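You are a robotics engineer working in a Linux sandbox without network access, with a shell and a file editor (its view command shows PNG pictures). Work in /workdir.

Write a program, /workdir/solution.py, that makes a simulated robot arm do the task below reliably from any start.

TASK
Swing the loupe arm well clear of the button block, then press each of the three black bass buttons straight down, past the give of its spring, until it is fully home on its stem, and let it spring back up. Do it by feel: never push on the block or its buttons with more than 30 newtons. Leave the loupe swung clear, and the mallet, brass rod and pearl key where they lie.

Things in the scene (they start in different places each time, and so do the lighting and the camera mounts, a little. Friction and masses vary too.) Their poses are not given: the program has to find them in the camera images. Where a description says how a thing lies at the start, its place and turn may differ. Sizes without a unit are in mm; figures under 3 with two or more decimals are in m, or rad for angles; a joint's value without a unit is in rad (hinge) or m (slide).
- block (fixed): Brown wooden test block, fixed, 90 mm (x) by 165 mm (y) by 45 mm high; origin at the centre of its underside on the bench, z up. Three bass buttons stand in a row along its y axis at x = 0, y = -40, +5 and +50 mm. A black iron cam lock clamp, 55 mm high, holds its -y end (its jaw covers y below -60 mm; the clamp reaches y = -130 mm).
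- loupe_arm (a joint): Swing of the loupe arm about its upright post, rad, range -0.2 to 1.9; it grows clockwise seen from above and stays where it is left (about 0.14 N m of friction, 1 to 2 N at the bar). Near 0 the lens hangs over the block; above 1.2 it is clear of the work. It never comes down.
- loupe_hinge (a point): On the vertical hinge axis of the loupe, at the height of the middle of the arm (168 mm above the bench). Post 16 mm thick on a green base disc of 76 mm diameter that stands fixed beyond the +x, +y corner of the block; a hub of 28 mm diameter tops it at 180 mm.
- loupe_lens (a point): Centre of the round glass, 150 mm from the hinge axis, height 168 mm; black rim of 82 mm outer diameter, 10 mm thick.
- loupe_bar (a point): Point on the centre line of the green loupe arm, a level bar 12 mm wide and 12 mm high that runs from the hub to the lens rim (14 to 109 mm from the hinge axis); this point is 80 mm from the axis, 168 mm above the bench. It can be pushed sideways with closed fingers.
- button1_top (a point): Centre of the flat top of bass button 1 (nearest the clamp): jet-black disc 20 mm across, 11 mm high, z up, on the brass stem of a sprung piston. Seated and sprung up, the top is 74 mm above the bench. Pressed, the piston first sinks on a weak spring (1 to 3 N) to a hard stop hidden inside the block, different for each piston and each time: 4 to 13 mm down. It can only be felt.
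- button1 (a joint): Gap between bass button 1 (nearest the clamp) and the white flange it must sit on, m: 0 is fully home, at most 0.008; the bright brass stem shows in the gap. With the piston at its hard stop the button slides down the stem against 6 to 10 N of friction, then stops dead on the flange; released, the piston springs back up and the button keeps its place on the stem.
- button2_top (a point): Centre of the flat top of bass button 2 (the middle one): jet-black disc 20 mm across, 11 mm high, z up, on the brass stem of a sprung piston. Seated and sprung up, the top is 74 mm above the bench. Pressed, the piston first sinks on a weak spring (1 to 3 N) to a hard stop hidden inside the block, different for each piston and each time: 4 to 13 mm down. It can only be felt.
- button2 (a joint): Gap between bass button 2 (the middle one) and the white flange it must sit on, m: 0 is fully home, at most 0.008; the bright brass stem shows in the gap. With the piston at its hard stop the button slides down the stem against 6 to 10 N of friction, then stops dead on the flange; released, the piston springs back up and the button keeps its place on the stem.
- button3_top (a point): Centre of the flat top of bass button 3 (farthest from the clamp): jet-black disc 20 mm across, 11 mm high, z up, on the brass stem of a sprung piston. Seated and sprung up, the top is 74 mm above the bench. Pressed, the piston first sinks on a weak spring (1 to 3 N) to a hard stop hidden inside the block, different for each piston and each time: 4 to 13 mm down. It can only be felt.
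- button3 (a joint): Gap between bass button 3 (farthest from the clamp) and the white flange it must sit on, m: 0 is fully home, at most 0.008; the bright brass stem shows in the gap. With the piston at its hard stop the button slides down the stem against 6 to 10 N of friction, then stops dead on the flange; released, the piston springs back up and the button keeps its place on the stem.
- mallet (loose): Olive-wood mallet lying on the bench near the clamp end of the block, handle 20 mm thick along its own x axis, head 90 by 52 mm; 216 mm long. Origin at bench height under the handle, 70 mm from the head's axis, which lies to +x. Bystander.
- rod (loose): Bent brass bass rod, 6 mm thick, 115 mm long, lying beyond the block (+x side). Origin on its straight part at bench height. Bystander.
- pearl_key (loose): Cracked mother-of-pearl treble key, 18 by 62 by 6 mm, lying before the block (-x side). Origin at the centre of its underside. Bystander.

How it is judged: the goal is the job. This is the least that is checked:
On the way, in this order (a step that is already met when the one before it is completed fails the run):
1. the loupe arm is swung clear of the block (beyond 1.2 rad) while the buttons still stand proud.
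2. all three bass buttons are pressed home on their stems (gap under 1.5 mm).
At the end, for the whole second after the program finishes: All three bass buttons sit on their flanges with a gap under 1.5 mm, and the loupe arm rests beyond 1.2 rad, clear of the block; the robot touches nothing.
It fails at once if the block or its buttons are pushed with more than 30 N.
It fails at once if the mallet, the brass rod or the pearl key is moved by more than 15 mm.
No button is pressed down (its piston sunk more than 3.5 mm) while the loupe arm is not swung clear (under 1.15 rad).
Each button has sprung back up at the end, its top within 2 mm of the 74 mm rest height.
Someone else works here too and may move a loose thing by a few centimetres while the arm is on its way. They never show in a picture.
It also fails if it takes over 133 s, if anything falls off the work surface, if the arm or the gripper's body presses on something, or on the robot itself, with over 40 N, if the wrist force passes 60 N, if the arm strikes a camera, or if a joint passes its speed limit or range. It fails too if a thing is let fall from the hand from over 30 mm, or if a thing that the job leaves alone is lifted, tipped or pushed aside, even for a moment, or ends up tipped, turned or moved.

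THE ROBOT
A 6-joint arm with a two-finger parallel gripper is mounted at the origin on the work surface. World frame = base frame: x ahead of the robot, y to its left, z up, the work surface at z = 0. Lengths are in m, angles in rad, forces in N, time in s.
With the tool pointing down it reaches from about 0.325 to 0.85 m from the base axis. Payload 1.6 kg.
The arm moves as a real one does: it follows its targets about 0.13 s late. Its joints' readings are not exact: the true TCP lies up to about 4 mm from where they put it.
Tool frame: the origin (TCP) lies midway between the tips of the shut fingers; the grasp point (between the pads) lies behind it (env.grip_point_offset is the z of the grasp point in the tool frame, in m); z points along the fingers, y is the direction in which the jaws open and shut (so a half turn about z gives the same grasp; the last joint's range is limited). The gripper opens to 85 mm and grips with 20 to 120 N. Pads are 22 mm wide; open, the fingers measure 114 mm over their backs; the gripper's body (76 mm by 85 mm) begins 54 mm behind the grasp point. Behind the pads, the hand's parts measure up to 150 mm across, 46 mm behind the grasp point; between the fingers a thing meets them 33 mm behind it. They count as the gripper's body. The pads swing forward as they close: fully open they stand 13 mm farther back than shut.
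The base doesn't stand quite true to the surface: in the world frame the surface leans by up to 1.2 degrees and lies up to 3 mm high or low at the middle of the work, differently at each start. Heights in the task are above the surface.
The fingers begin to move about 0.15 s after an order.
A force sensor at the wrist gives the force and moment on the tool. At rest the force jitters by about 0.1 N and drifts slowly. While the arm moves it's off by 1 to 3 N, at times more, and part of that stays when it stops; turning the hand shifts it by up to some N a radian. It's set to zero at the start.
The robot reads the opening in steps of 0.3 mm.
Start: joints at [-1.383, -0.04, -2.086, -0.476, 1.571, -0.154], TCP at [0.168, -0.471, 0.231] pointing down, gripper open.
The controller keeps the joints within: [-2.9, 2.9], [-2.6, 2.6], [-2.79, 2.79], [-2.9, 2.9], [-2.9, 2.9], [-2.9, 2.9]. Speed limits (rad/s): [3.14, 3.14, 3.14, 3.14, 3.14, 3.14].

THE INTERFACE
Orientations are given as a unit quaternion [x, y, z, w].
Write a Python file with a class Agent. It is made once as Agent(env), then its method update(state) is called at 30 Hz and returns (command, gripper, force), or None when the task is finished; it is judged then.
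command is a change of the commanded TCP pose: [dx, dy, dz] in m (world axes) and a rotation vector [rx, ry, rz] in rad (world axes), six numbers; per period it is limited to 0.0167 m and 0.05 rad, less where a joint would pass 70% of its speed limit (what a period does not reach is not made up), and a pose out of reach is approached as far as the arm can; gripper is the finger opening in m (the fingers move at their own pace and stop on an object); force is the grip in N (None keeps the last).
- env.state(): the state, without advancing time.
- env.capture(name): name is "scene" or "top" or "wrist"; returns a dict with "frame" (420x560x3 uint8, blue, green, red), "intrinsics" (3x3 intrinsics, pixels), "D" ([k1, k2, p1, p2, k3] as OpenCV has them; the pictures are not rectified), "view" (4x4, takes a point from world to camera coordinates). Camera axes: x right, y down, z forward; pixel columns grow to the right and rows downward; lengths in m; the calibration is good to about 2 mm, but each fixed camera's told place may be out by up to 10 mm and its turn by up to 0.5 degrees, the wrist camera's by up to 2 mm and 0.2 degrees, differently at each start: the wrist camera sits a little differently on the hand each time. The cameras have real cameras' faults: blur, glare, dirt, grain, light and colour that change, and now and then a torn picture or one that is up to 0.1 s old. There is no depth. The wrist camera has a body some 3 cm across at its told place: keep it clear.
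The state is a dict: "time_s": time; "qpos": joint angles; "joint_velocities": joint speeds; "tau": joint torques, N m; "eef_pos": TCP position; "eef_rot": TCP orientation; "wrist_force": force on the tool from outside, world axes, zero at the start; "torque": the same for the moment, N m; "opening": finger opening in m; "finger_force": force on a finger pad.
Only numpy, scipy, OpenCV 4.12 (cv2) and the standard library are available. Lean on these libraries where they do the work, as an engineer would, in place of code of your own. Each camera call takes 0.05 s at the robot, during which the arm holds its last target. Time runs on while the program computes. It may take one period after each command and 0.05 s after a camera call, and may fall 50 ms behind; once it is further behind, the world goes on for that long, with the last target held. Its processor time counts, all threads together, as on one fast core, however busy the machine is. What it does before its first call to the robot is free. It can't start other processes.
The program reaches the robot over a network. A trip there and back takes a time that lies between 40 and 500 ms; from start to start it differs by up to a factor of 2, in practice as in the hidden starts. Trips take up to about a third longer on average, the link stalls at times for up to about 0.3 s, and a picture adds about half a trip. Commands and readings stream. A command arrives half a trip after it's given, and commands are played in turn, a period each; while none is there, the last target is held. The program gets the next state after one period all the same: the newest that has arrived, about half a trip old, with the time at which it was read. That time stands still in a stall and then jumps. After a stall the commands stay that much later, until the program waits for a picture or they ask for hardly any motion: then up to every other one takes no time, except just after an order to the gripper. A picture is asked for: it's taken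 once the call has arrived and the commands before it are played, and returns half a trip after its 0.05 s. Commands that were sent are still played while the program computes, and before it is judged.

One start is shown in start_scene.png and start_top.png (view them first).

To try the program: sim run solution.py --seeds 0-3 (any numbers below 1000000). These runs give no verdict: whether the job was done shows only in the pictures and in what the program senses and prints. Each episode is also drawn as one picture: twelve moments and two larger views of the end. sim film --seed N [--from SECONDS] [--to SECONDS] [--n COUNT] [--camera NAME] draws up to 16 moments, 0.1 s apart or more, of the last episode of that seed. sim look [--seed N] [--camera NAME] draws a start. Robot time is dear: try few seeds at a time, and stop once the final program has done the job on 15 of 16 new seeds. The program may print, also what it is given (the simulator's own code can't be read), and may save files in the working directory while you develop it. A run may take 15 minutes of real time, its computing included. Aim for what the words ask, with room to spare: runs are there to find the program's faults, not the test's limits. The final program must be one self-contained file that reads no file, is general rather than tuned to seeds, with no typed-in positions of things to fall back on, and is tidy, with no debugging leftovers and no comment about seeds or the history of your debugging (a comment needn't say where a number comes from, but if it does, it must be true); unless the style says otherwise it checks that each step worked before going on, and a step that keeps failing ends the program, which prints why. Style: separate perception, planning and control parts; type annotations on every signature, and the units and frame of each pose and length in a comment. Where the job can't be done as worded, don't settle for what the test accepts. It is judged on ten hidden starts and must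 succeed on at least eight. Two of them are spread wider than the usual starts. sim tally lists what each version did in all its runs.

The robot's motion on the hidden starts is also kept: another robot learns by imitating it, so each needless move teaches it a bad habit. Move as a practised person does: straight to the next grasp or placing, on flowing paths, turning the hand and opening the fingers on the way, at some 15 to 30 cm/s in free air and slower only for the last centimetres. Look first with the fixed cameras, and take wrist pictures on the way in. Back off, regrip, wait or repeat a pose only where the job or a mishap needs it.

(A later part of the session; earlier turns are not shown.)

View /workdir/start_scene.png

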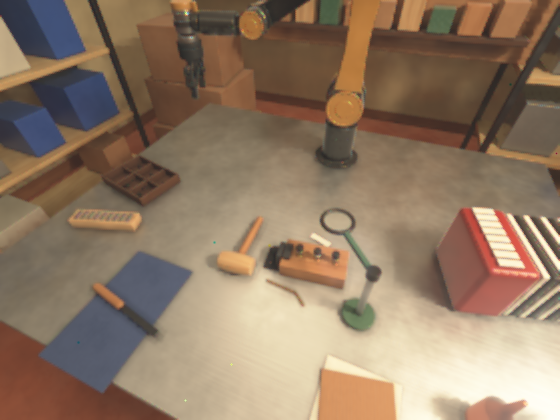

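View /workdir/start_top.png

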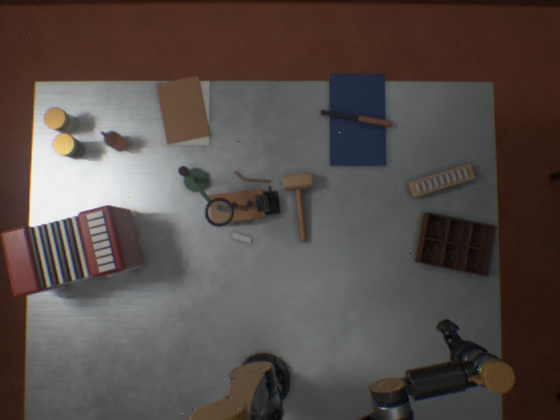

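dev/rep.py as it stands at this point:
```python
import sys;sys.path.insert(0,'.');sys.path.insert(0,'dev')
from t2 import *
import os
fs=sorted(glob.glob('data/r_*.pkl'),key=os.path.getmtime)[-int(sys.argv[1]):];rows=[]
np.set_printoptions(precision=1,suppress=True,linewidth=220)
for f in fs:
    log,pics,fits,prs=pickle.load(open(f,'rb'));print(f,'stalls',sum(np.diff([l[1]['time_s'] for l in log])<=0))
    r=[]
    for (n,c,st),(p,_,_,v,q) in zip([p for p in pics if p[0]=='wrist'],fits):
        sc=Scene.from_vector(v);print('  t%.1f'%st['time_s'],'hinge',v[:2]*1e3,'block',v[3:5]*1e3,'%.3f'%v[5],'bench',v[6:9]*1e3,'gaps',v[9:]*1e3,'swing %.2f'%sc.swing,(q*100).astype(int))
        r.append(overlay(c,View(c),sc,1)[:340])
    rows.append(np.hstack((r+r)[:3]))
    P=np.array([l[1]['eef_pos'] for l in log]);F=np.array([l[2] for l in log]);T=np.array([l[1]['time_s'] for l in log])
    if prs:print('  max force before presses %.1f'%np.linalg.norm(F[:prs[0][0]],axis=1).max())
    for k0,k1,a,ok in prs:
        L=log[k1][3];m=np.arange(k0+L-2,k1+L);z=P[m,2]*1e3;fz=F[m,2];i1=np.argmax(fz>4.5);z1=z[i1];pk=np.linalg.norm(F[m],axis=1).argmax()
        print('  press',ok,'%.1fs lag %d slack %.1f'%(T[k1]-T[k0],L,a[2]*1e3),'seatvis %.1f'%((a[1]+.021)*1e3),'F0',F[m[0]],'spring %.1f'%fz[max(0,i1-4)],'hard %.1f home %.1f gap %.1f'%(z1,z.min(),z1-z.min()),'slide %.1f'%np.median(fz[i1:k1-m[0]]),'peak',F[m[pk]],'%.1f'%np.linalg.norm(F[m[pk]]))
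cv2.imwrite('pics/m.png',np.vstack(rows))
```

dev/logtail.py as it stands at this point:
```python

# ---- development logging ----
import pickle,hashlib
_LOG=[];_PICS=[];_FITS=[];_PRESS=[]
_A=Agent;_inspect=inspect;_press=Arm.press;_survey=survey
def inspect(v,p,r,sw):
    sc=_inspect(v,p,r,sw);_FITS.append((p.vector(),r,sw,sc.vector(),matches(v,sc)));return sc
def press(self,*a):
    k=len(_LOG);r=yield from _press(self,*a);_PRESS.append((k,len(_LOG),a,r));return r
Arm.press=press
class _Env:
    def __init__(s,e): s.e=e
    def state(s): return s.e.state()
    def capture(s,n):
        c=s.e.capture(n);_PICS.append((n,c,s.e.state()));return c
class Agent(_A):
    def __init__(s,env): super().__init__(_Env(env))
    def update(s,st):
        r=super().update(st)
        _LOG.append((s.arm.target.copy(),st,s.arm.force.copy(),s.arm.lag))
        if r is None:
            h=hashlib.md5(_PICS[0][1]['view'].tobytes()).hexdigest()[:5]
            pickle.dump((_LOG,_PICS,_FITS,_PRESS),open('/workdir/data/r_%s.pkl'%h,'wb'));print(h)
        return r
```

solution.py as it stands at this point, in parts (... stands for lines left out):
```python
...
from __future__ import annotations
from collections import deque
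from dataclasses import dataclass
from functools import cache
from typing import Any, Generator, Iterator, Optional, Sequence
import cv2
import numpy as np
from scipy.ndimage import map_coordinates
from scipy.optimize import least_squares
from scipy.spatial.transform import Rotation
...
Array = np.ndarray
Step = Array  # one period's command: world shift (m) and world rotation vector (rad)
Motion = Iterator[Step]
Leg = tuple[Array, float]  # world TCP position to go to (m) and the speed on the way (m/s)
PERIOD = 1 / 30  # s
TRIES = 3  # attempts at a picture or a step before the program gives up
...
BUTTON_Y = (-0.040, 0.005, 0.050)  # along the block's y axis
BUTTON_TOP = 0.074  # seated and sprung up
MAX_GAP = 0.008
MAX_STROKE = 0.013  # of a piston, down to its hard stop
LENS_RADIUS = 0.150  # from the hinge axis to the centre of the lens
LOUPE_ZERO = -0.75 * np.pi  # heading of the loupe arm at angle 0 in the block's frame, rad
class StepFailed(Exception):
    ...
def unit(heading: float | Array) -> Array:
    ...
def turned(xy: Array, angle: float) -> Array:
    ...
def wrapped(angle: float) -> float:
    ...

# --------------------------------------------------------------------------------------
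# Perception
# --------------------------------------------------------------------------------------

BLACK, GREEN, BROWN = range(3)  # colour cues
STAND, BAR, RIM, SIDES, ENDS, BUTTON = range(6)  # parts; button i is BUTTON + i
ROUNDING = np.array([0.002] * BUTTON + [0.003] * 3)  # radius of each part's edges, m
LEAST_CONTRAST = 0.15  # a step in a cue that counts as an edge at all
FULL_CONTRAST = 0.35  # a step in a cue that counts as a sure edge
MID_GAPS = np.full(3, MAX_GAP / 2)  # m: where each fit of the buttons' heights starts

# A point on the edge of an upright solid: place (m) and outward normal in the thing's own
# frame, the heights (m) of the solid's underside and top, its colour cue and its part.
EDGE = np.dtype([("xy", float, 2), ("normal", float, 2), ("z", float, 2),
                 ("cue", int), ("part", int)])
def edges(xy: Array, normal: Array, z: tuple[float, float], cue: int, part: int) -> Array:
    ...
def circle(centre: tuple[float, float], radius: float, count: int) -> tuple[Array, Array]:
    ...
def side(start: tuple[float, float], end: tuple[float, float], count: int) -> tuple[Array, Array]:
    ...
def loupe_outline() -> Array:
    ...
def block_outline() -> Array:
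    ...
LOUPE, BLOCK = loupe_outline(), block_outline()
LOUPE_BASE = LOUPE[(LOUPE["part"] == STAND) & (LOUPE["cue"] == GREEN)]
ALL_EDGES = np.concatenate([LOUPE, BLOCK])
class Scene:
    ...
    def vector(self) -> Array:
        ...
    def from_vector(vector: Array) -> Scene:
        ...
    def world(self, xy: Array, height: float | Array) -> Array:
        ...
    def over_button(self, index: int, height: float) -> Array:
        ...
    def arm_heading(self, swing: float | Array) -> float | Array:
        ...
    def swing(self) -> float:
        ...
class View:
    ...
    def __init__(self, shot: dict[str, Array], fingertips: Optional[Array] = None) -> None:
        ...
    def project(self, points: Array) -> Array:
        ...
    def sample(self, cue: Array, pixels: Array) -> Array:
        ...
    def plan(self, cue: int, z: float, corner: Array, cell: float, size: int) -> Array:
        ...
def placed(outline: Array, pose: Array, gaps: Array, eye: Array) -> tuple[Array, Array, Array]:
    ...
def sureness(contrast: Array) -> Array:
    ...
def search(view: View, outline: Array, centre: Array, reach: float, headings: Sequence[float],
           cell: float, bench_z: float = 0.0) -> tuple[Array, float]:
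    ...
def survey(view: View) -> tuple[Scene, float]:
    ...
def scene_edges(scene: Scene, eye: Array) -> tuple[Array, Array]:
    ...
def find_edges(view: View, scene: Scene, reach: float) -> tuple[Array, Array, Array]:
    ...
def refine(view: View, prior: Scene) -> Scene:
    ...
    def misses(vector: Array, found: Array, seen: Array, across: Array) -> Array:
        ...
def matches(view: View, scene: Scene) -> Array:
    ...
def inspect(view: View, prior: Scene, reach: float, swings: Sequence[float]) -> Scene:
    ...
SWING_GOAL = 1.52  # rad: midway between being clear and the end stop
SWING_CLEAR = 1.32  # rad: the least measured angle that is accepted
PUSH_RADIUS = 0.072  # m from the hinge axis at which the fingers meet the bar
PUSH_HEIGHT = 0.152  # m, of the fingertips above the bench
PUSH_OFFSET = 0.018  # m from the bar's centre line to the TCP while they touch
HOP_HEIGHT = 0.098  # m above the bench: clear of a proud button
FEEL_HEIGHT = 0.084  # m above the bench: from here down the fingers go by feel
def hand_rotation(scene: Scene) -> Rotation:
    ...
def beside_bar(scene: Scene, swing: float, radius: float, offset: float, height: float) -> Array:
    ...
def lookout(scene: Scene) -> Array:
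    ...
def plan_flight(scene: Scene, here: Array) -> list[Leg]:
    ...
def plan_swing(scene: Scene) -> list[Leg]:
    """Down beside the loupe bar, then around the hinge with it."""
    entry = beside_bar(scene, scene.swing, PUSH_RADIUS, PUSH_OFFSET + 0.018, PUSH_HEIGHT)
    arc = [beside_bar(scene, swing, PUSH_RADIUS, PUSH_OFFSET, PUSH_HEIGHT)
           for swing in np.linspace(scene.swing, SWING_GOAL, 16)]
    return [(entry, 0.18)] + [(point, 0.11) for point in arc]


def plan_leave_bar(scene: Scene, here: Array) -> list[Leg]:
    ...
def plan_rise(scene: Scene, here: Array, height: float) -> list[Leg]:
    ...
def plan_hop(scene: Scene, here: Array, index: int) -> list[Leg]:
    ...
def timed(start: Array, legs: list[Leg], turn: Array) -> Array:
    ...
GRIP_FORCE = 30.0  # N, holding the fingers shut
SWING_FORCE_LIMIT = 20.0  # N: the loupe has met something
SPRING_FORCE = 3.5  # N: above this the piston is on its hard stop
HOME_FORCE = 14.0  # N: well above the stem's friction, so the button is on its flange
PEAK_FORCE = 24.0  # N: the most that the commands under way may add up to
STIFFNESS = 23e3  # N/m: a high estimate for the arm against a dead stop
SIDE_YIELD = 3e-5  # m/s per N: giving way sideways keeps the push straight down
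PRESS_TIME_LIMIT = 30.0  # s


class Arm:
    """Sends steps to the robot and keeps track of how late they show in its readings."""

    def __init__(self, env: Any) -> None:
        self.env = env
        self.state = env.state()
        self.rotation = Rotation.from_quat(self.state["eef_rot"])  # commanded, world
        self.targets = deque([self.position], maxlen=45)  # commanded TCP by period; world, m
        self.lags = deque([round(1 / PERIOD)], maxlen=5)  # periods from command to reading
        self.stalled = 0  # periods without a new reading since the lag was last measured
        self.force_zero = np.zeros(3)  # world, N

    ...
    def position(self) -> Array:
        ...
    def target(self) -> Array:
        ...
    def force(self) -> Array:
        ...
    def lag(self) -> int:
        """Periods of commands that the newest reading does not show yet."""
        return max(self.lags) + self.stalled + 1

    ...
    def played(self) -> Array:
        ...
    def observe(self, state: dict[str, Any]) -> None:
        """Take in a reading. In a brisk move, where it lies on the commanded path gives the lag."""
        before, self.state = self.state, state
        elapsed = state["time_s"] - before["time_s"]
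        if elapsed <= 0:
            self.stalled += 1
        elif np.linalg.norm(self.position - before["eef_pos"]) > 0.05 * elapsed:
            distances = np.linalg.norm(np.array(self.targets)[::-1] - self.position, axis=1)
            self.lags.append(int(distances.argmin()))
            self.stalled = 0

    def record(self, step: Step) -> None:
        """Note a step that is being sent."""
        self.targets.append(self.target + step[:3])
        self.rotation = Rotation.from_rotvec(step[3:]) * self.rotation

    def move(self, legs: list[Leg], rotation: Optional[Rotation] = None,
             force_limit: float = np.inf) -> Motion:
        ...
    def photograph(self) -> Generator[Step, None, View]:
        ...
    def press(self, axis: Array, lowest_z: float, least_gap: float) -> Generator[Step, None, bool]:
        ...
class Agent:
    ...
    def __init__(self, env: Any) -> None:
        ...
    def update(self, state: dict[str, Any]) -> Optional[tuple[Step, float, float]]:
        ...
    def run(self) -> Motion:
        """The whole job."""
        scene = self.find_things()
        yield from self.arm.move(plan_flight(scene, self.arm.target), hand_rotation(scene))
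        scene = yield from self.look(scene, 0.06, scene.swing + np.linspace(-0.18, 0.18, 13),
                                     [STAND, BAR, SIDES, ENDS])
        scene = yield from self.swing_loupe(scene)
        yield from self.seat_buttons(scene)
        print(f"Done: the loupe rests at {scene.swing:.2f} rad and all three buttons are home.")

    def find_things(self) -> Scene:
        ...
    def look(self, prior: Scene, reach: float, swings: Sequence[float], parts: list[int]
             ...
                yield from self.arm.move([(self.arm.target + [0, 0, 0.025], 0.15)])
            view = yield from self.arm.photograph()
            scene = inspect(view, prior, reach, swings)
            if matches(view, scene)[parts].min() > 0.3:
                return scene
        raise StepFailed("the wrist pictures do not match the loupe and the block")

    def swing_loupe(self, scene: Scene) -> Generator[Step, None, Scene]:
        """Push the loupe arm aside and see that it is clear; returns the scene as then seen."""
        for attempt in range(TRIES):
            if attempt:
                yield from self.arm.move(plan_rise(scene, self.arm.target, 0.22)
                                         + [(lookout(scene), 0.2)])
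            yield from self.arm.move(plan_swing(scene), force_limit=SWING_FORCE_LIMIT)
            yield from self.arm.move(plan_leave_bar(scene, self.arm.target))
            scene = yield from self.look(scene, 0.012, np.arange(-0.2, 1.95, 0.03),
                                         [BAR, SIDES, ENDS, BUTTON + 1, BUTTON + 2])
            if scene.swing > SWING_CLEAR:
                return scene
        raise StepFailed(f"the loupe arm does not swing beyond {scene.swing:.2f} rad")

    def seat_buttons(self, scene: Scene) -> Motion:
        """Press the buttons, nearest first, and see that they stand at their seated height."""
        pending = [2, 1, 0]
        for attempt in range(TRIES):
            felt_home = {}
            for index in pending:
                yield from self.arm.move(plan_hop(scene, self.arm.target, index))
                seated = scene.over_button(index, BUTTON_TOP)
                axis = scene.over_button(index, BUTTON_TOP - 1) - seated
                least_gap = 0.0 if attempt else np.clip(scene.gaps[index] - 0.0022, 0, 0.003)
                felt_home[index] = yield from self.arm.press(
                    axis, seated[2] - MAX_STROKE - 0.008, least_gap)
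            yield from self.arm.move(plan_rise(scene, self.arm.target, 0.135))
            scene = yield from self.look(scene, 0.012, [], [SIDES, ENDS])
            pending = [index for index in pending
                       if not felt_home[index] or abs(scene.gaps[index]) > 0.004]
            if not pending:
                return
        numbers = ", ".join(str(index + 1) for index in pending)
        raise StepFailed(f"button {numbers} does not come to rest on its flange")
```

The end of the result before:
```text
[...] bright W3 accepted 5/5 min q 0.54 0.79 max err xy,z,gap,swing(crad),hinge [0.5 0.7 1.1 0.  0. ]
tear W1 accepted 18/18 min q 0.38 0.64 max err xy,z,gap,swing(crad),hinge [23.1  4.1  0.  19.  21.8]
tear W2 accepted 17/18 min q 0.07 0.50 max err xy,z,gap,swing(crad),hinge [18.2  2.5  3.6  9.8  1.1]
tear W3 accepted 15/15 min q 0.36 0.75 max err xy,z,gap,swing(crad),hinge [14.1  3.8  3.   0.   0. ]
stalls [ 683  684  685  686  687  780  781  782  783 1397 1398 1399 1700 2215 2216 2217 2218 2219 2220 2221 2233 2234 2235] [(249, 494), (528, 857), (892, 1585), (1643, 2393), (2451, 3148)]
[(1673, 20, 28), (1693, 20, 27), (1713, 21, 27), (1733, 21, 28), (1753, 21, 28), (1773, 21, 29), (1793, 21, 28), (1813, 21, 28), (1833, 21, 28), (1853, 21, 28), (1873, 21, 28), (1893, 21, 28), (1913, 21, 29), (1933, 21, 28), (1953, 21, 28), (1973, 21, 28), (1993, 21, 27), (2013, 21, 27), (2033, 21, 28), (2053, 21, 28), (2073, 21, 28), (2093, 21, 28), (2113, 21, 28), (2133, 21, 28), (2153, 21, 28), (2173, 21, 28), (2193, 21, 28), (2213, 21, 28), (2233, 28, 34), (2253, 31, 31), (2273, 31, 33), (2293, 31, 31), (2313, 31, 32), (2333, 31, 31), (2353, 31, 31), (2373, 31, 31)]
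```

```bash
cd /workdir; cat > dev/tear.py <<'E'
import pickle,glob,cv2,numpy as np
from scipy.ndimage import median_filter
R=[]
for f in sorted(glob.glob('data/*.pkl')):
    d=pickle.load(open(f,'rb'))
    ps=[(n,c) for n in('top','scene','wrist') for c in d.get(n,[])] if isinstance(d,dict) else [p[:2] for p in d[1]]
    for n,c in ps:
        g=cv2.blur(c['frame'].astype(np.float32).mean(2),(9,1));e=np.abs(np.diff(g,axis=0)).mean(1);r=e/median_filter(e,9)
        R.append((r.max(),f,n,r.argmax(),c['frame']))
R.sort(key=lambda a:-a[0]);print(len(R))
for r in R[:10]:print(r[:4])
cv2.imwrite('pics/m.png',np.vstack([np.hstack([r[4] for r in R[i:i+3]]) for i in(0,3)]))
E
python3 dev/tear.py
```

View /workdir/pics/m.png

```text
91
(np.float32(15.214879), 'data/p_86758.pkl', 'top', np.int64(77))
(np.float32(14.84294), 'data/gx_86758.pkl', 'top', np.int64(77))
(np.float32(11.058756), 'data/gx_9f088.pkl', 'top', np.int64(82))
(np.float32(7.762977), 'data/g3_893.pkl', 'top', np.int64(78))
(np.float32(7.3478527), 'data/r_ba9b3.pkl', 'wrist', np.int64(275))
(np.float32(7.271185), 'data/g3_893.pkl', 'top', np.int64(78))
(np.float32(6.7967787), 'data/r_86daf.pkl', 'top', np.int64(78))
(np.float32(5.966567), 'data/g3_893.pkl', 'wrist', np.int64(287))
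(np.float32(5.8608236), 'data/g3_893.pkl', 'wrist', np.int64(287))
(np.float32(4.7215543), 'data/g0_895.pkl', 'wrist', np.int64(407))
```

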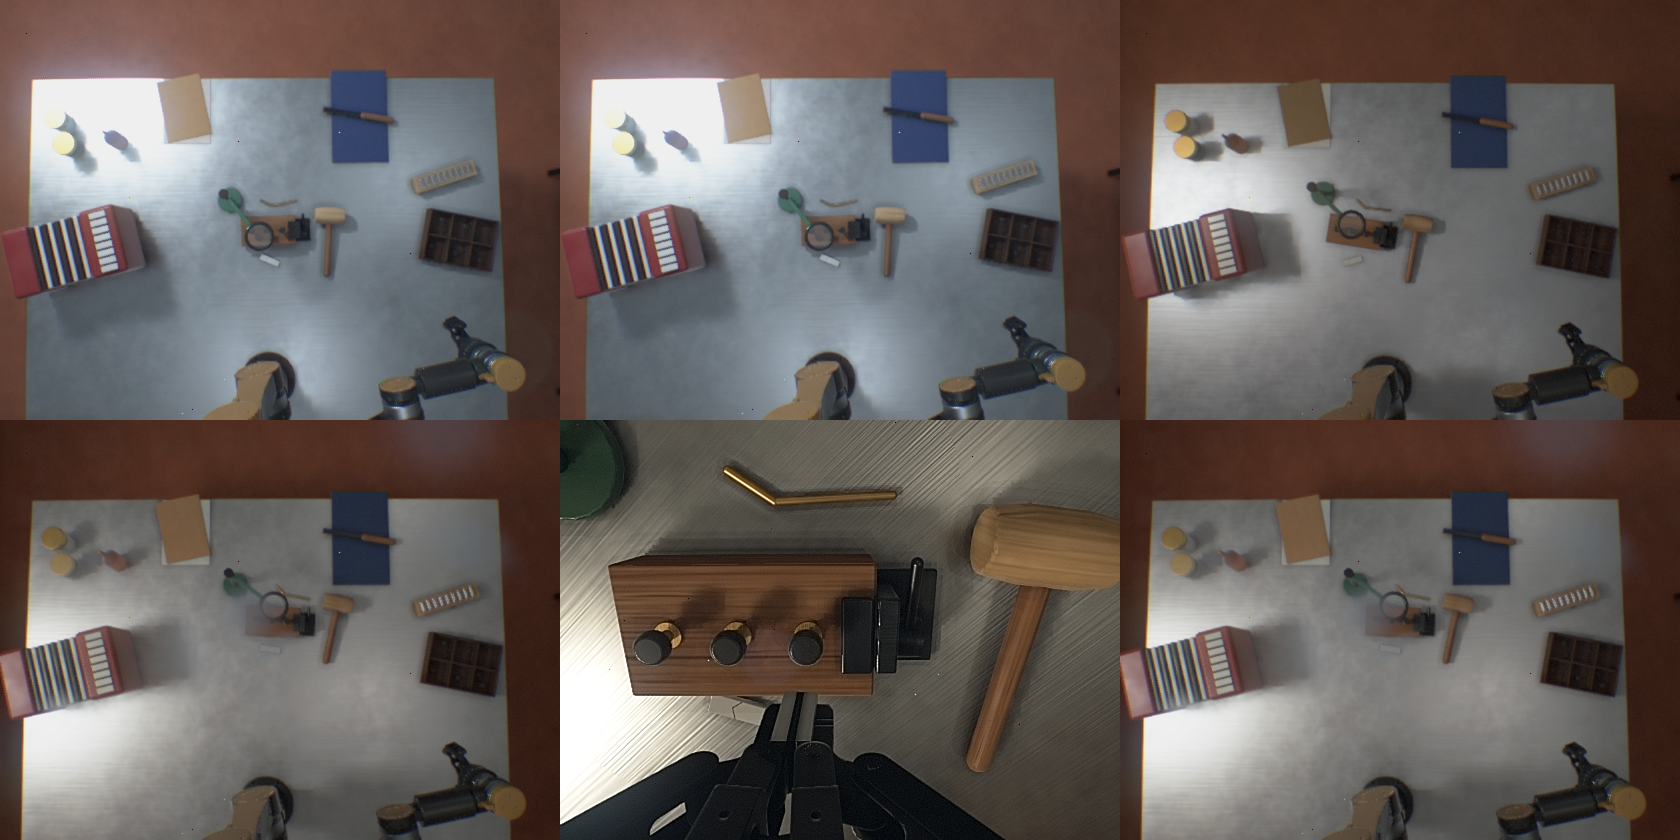

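```bash
cd /workdir; python3 - <<'E'
import pickle,cv2,numpy as np
p=pickle.load(open('data/r_ba9b3.pkl','rb'))[1]
cv2.imwrite('pics/m.png',np.vstack([cv2.resize((255*(p[i][1]['frame'][220:]/255.)**.6).astype(np.uint8),None,fx=3,fy=3,interpolation=cv2.INTER_NEAREST) for i in(3,4)]))
E
```

View /workdir/pics/m.png

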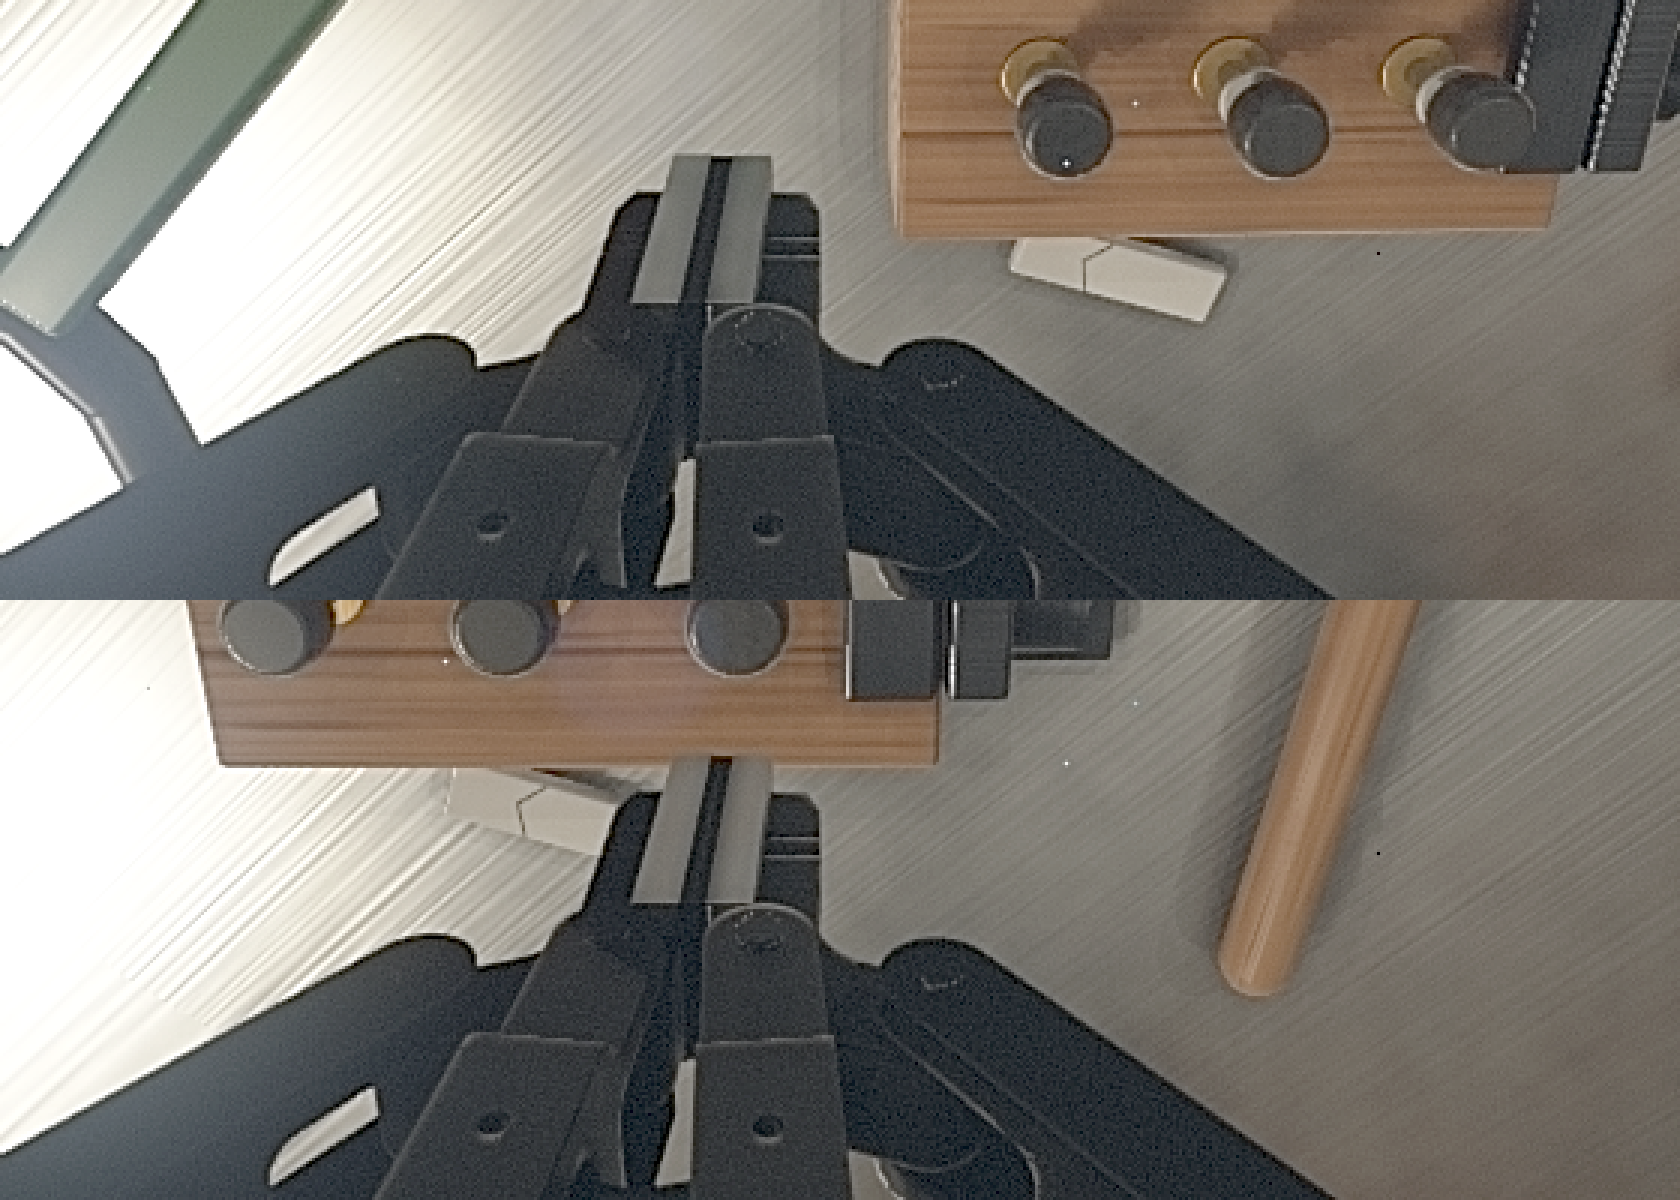

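```bash
cd /workdir; python3 - <<'E'
s=open('solution.py').read()
def rep(a,b):
    global s
    assert s.count(a)==1,a
    s=s.replace(a,b)
def between(a,b,new):
    global s
    i=s.index(a);j=s.index(b,i);s=s[:i]+new+s[j:]
between("    def look(","    def swing_loupe",'''    def look(self, prior: Scene, tolerance: float, swings: Sequence[float], parts: list[int]
             ) -> Generator[Step, None, Scene]:
        """Measure the scene from the wrist, looking for the loupe at swings (see inspect).

        A picture is trusted if it shows the parts and puts the block within tolerance (m) of
        where the look before did.
        """
        for attempt, wanted in enumerate((0.6, 0.5, 0.4)):
            if attempt:  # from another place, glare and dirt cover other things
                yield from self.arm.move([(self.arm.target + [0, 0, 0.025], 0.15)])
            view = yield from self.arm.photograph()
            scene = inspect(view, prior, tolerance + 0.015, swings)
            shares = matches(view, scene)[parts]
            if shares.mean() > wanted and shares.min() > wanted - 0.35:
                if np.linalg.norm(scene.block[:2] - prior.block[:2]) < tolerance:
                    return scene
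                prior = scene
        raise StepFailed("the wrist pictures do not match the loupe and the block")

''')
rep("self.look(scene, 0.06,","self.look(scene, 0.04,")
rep("scene, 0.012, np.arange","scene, 0.007, np.arange")
rep("[BAR, SIDES, ENDS, BUTTON + 1, BUTTON + 2]","[BAR, *BLOCK_PARTS]")
rep("scene, 0.012, [], [SIDES, ENDS]","scene, 0.007, [], BLOCK_PARTS")
rep("ROUNDING = np","BLOCK_PARTS = [SIDES, ENDS, BUTTON, BUTTON + 1, BUTTON + 2]\nROUNDING = np")
rep('''        pending = [2, 1, 0]
        for attempt in range(TRIES):''','''        pending = [2, 1, 0]
        for attempt in range(PRESS_ROUNDS):''')
rep("PRESS_TIME_LIMIT = 30.0  # s\n","PRESS_TIME_LIMIT = 30.0  # s\nPRESS_ROUNDS = 2\n")
rep("> 0.004]","> 0.0035]")
rep("PUSH_OFFSET + 0.018","PUSH_OFFSET + 0.02")
rep("self.stalled = 0  # periods without a new reading since the lag was last measured","self.backlog = 0.0  # periods by which stalls of the link still delay the commands")
rep("max(self.lags) + self.stalled + 1","max(self.lags) + int(np.ceil(self.backlog)) + 1")
between("        if elapsed <= 0:","    def record",'''        self.backlog = self.backlog + 1 if elapsed <= 0 else max(0.0, self.backlog - 0.2)
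        if np.linalg.norm(self.position - before["eef_pos"]) > 0.05 * elapsed > 0:
            distances = np.linalg.norm(np.array(self.targets)[::-1] - self.position, axis=1)
            self.lags.append(int(distances.argmin()))

''')
open('solution.py','w').write(s)
E
sed -i "s|'hard %.1f home|'touch %.1f'%z[np.argmax(fz>.55)],'hard %.1f home|" dev/rep.py
cat solution.py dev/logtail.py > dev/logged.py; sim run dev/logged.py --seeds 0,6,12,16 | grep -v drawn; python3 dev/rep.py 4
```

View /workdir/pics/m.png

```text
seed 0: ran (40.0 s, 0.73 s of it while the program computed)
  peaks (forces smoothed over 0.04 s; joint_speed as a share of its limit): {'wrist_N': 18.93, 'joint_speed': 0.19}
  printed:
    Done: the loupe rests at 1.52 rad and all three buttons are home.
    86daf
seed 6: ran (40.48 s, 0.7 s of it while the program computed)
  peaks (forces smoothed over 0.04 s; joint_speed as a share of its limit): {'wrist_N': 20.83, 'joint_speed': 0.22}
  printed:
    Done: the loupe rests at 1.52 rad and all three buttons are home.
    118c5
seed 12: ran (39.18 s, 0.7 s of it while the program computed)
  peaks (forces smoothed over 0.04 s; joint_speed as a share of its limit): {'wrist_N': 19.67, 'joint_speed': 0.22}
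  printed:
    Done: the loupe rests at 1.56 rad and all three buttons are home.
    270b3
seed 16: ran (40.43 s, 0.74 s of it while the program computed)
  peaks (forces smoothed over 0.04 s; joint_speed as a share of its limit): {'wrist_N': 18.47, 'joint_speed': 0.2}
  printed:
    Done: the loupe rests at 1.52 rad and all three buttons are home.
    b57f5
4 run
data/r_86daf.pkl stalls 9
  t5.2 hinge [668.   92.5] block [550.7 -24.3] -0.072 bench [ 3.3 -0.5  9.5] gaps [-3.7 -3.5 -1.1] swing -0.21 [93 87 36 63 76 76  0  0]
  t9.3 hinge [667.4  93.9] block [549.4 -24.9] -0.059 bench [ 2.4  0.  12.7] gaps [5.8 4.4 5.7] swing 1.52 [ 81  85   0  95  87  68 100 100]
  t38.3 hinge [667.5  94.1] block [549.9 -24.2] -0.063 bench [ 2.8 -5.6  9.5] gaps [-0.2  0.4  1.7] swing 1.64 [20  0  0 79 74 92 91 85]
  max force before presses 12.6
  press True 8.5s lag 20 slack 3.0 seatvis 77.0 F0 [-0.4 -0.1  0. ] spring 1.5 touch 85.7 hard 79.1 home 71.9 gap 7.2 slide 7.9 peak [-8.6  3.7 16.2] 18.7
  press True 8.3s lag 20 slack 2.2 seatvis 76.5 F0 [ 0.2 -0.1 -0. ] spring 1.7 touch 83.6 hard 76.6 home 71.6 gap 5.0 slide 9.0 peak [-8.5  4.  16. ] 18.6
  press True 6.9s lag 19 slack 3.0 seatvis 75.9 F0 [-0.5  0.1  0.2] spring 2.3 touch 84.0 hard 72.1 home 66.2 gap 5.8 slide 7.1 peak [-8.6  5.3 16.3] 19.1
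data/r_118c5.pkl stalls 4
  t4.9 hinge [544.   55.4] block [424.9 -58.2] -0.070 bench [  4.2 -11.5  -1.1] gaps [5.1 4.8 1.2] swing 0.10 [ 80  90  20  71  84 100  93  75]
  t8.8 hinge [544.3  55.1] block [424.9 -58.8] -0.063 bench [  4.2 -14.   -1.6] gaps [6.2 5.3 3.7] swing 1.52 [ 85  73   0 100  93  70 100 100]
  t38.8 hinge [543.8  54.4] block [424.9 -57.9] -0.069 bench [  4.  -19.3   8.5] gaps [-0.5 -0.2  0.6] swing 1.81 [ 22   0   0  64  48 100 100  73]
  max force before presses 11.2
  press True 9.0s lag 21 slack 1.5 seatvis 78.1 F0 [-0.1 -0.4 -0. ] spring 1.7 touch 83.0 hard 74.4 home 70.4 gap 4.0 slide 8.0 peak [-9.4  2.2 17.7] 20.2
  press True 7.6s lag 20 slack 3.0 seatvis 78.2 F0 [-0.1 -0.1  0.2] spring 2.2 touch 84.4 hard 73.0 home 67.5 gap 5.5 slide 9.0 peak [-8.4  4.3 18.7] 21.0
  press True 8.0s lag 20 slack 3.0 seatvis 78.3 F0 [ 0.6 -0.1 -0.4] spring 2.2 touch 85.0 hard 73.1 home 66.8 gap 6.3 slide 6.9 peak [-9.9  0.2 17.9] 20.4
data/r_270b3.pkl stalls 0
  t5.0 hinge [576.2  96.3] block [461.6  -9.6] -0.096 bench [  0.3   9.8 -14.5] gaps [3.5 6.2 4.8] swing 0.16 [ 92 100  30  86  89  83 100 100]
  t8.8 hinge [576.2  94.7] block [461.8 -10.5] -0.093 bench [  1.2   9.  -17.8] gaps [3.2 7.1 5.6] swing 1.56 [ 81 100   2 100  95  68 100 100]
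  t37.5 hinge [578.5  92.9] block [462.8  -9.9] -0.097 bench [ 2.4 10.3 -5.7] gaps [ 0.1 -0.2  0.1] swing 1.39 [ 26   0   0  82  99 100 100 100]
  max force before presses 6.0
  press True 6.8s lag 20 slack 3.0 seatvis 74.4 F0 [-0.2 -0.1  0.4] spring 1.5 touch 81.6 hard 76.5 home 70.6 gap 6.0 slide 8.1 peak [-9.8 -0.5 17.1] 19.7
  press True 8.4s lag 20 slack 3.0 seatvis 75.1 F0 [-0.5 -0.4  0.4] spring 1.4 touch 83.2 hard 78.2 home 71.3 gap 6.9 slide 9.1 peak [-9.3 -0.5 17.5] 19.8
  press True 8.3s lag 20 slack 1.0 seatvis 75.9 F0 [-0.3 -0.3  0.3] spring 1.6 touch 85.6 hard 75.8 home 71.9 gap 3.9 slide 7.1 peak [-10.2   0.9  17.1] 20.0
data/r_b57f5.pkl stalls 5
  t5.0 hinge [708.   55.6] block [566.4  -8. ] -0.378 bench [  3.6  -9.  -19.9] gaps [3.6 3.5 5.2] swing 0.18 [ 92 100  15  74  90 100  98 100]
  t8.7 hinge [708.3  56.4] block [566.   -8.3] -0.382 bench [  3.5  -9.  -12.8] gaps [3.8 4.2 5.6] swing 1.52 [ 78 100   2 100  92  68 100 100]
  t38.8 hinge [708.3  56.4] block [567.1  -7.4] -0.389 bench [ 3.5 -9.4  2.8] gaps [1.2 1.3 1.2] swing 1.51 [  0   0   0  82  98  93 100  90]
  max force before presses 9.6
  press True 7.9s lag 19 slack 3.0 seatvis 76.7 F0 [-0.1  0.3  0.4] spring 2.2 touch 85.3 hard 74.9 home 68.5 gap 6.3 slide 8.2 peak [-8.5 -0.3 15.9] 18.1
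  press True 8.2s lag 18 slack 2.0 seatvis 77.4 F0 [ 0.4 -0.3  0.1] spring 1.8 touch 83.3 hard 75.2 home 70.3 gap 5.0 slide 9.1 peak [-8.9 -0.9 16.4] 18.6
  press True 8.6s lag 19 slack 1.6 seatvis 78.1 F0 [ 0.4 -0.4  0.1] spring 2.5 touch 87.3 hard 72.4 home 68.2 gap 4.1 slide 7.2 peak [-8.9  0.6 15.8] 18.2
```

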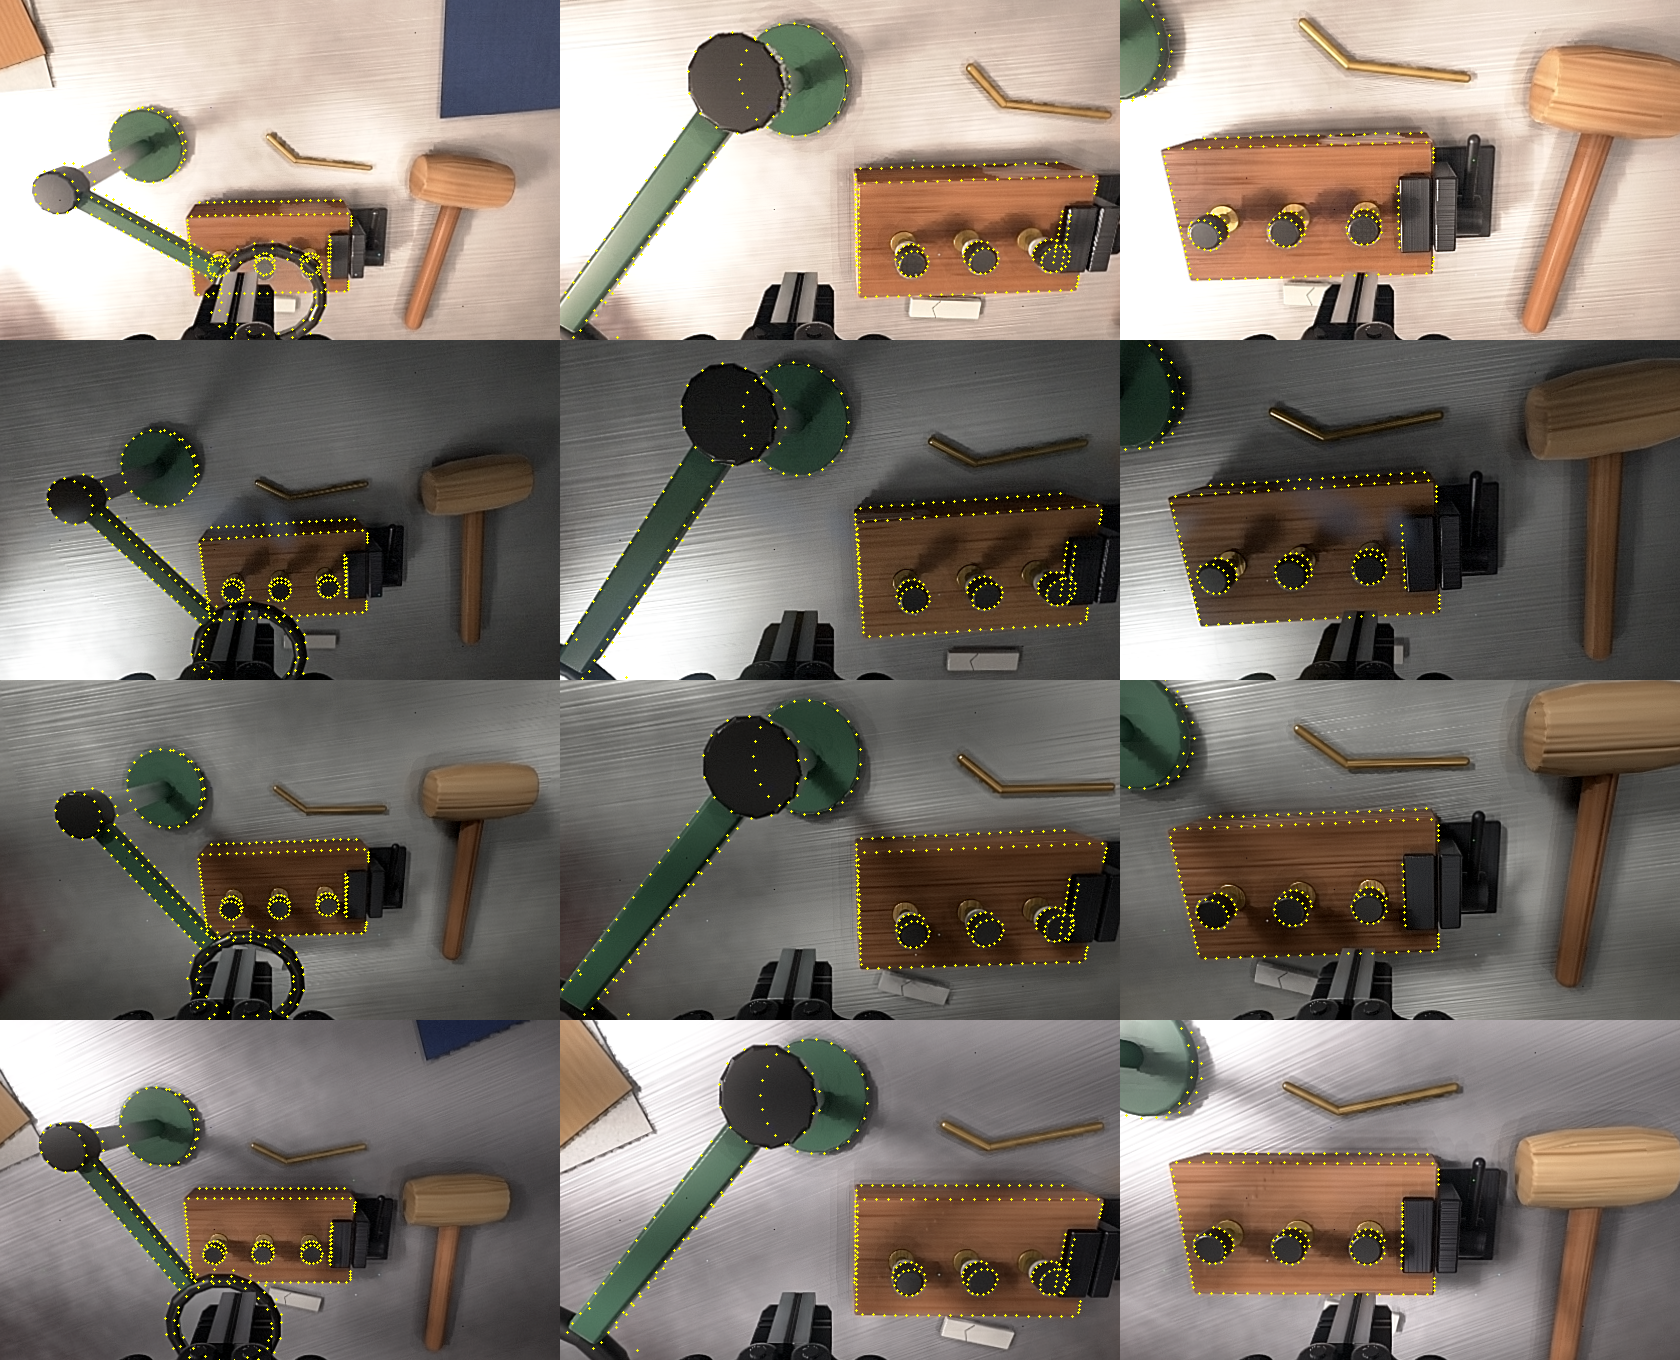

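```bash
cd /workdir; cat > dev/prof.py <<'E'
import pickle,numpy as np,cv2,sys
ims=[]
for h in sys.argv[1:]:
    log,pics,fits,prs=pickle.load(open('data/r_%s.pkl'%h,'rb'))
    P=np.array([l[1]['eef_pos'] for l in log]);T=np.array([l[1]['time_s'] for l in log]);F=np.array([l[2] for l in log])
    v=np.r_[0,np.linalg.norm(np.diff(P,axis=0),axis=1)/np.maximum(np.diff(T),1e-3)]
    im=np.full((480,1800,3),255,np.uint8)
    for t in range(42):cv2.line(im,(t*43,0),(t*43,480),(230,230,230));cv2.putText(im,str(t),(t*43,475),0,.4,(0,0,0))
    for y,c in((v*1400,(255,0,0)),((P[:,2]-.05)*2000,(0,150,0)),(np.linalg.norm(F,axis=1)*15,(0,0,255))):
        cv2.polylines(im,[np.c_[T*43,450-y].astype(np.int32)],False,c)
    ims.append(im)
    k=np.linalg.norm(F[:prs[0][0]],axis=1).argmax();print(T[k],F[k-3:k+4].round(1))
cv2.imwrite('pics/m.png',np.vstack(ims))
E
python3 dev/prof.py 86daf 118c5; sim film --seed 6 --from 4.5 --to 11 --n 12 --camera scene
```

View /workdir/pics/m.png

```text
6.9417 [[ 1.6 -0.4  0.7]
 [ 0.8  0.3  0.9]
 [-0.5  0.8  0.5]
 [12.3  0.5 -3. ]
 [ 3.5 -0.3 -1.6]
 [ 4.9 -0.1 -1.9]
 [ 2.9 -0.9 -0. ]]
6.675 [[ 0.9 -0.9 -0.5]
 [-0.1 -1.3 -1.4]
 [-0.9 -0.8 -1.2]
 [ 6.7 -8.6 -2.6]
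 [ 0.7 -1.5 -1.5]
 [ 3.3 -1.3 -1.3]
 [ 4.8 -1.3 -2.2]]
picture: /workdir/pics/part_0_6.png
```

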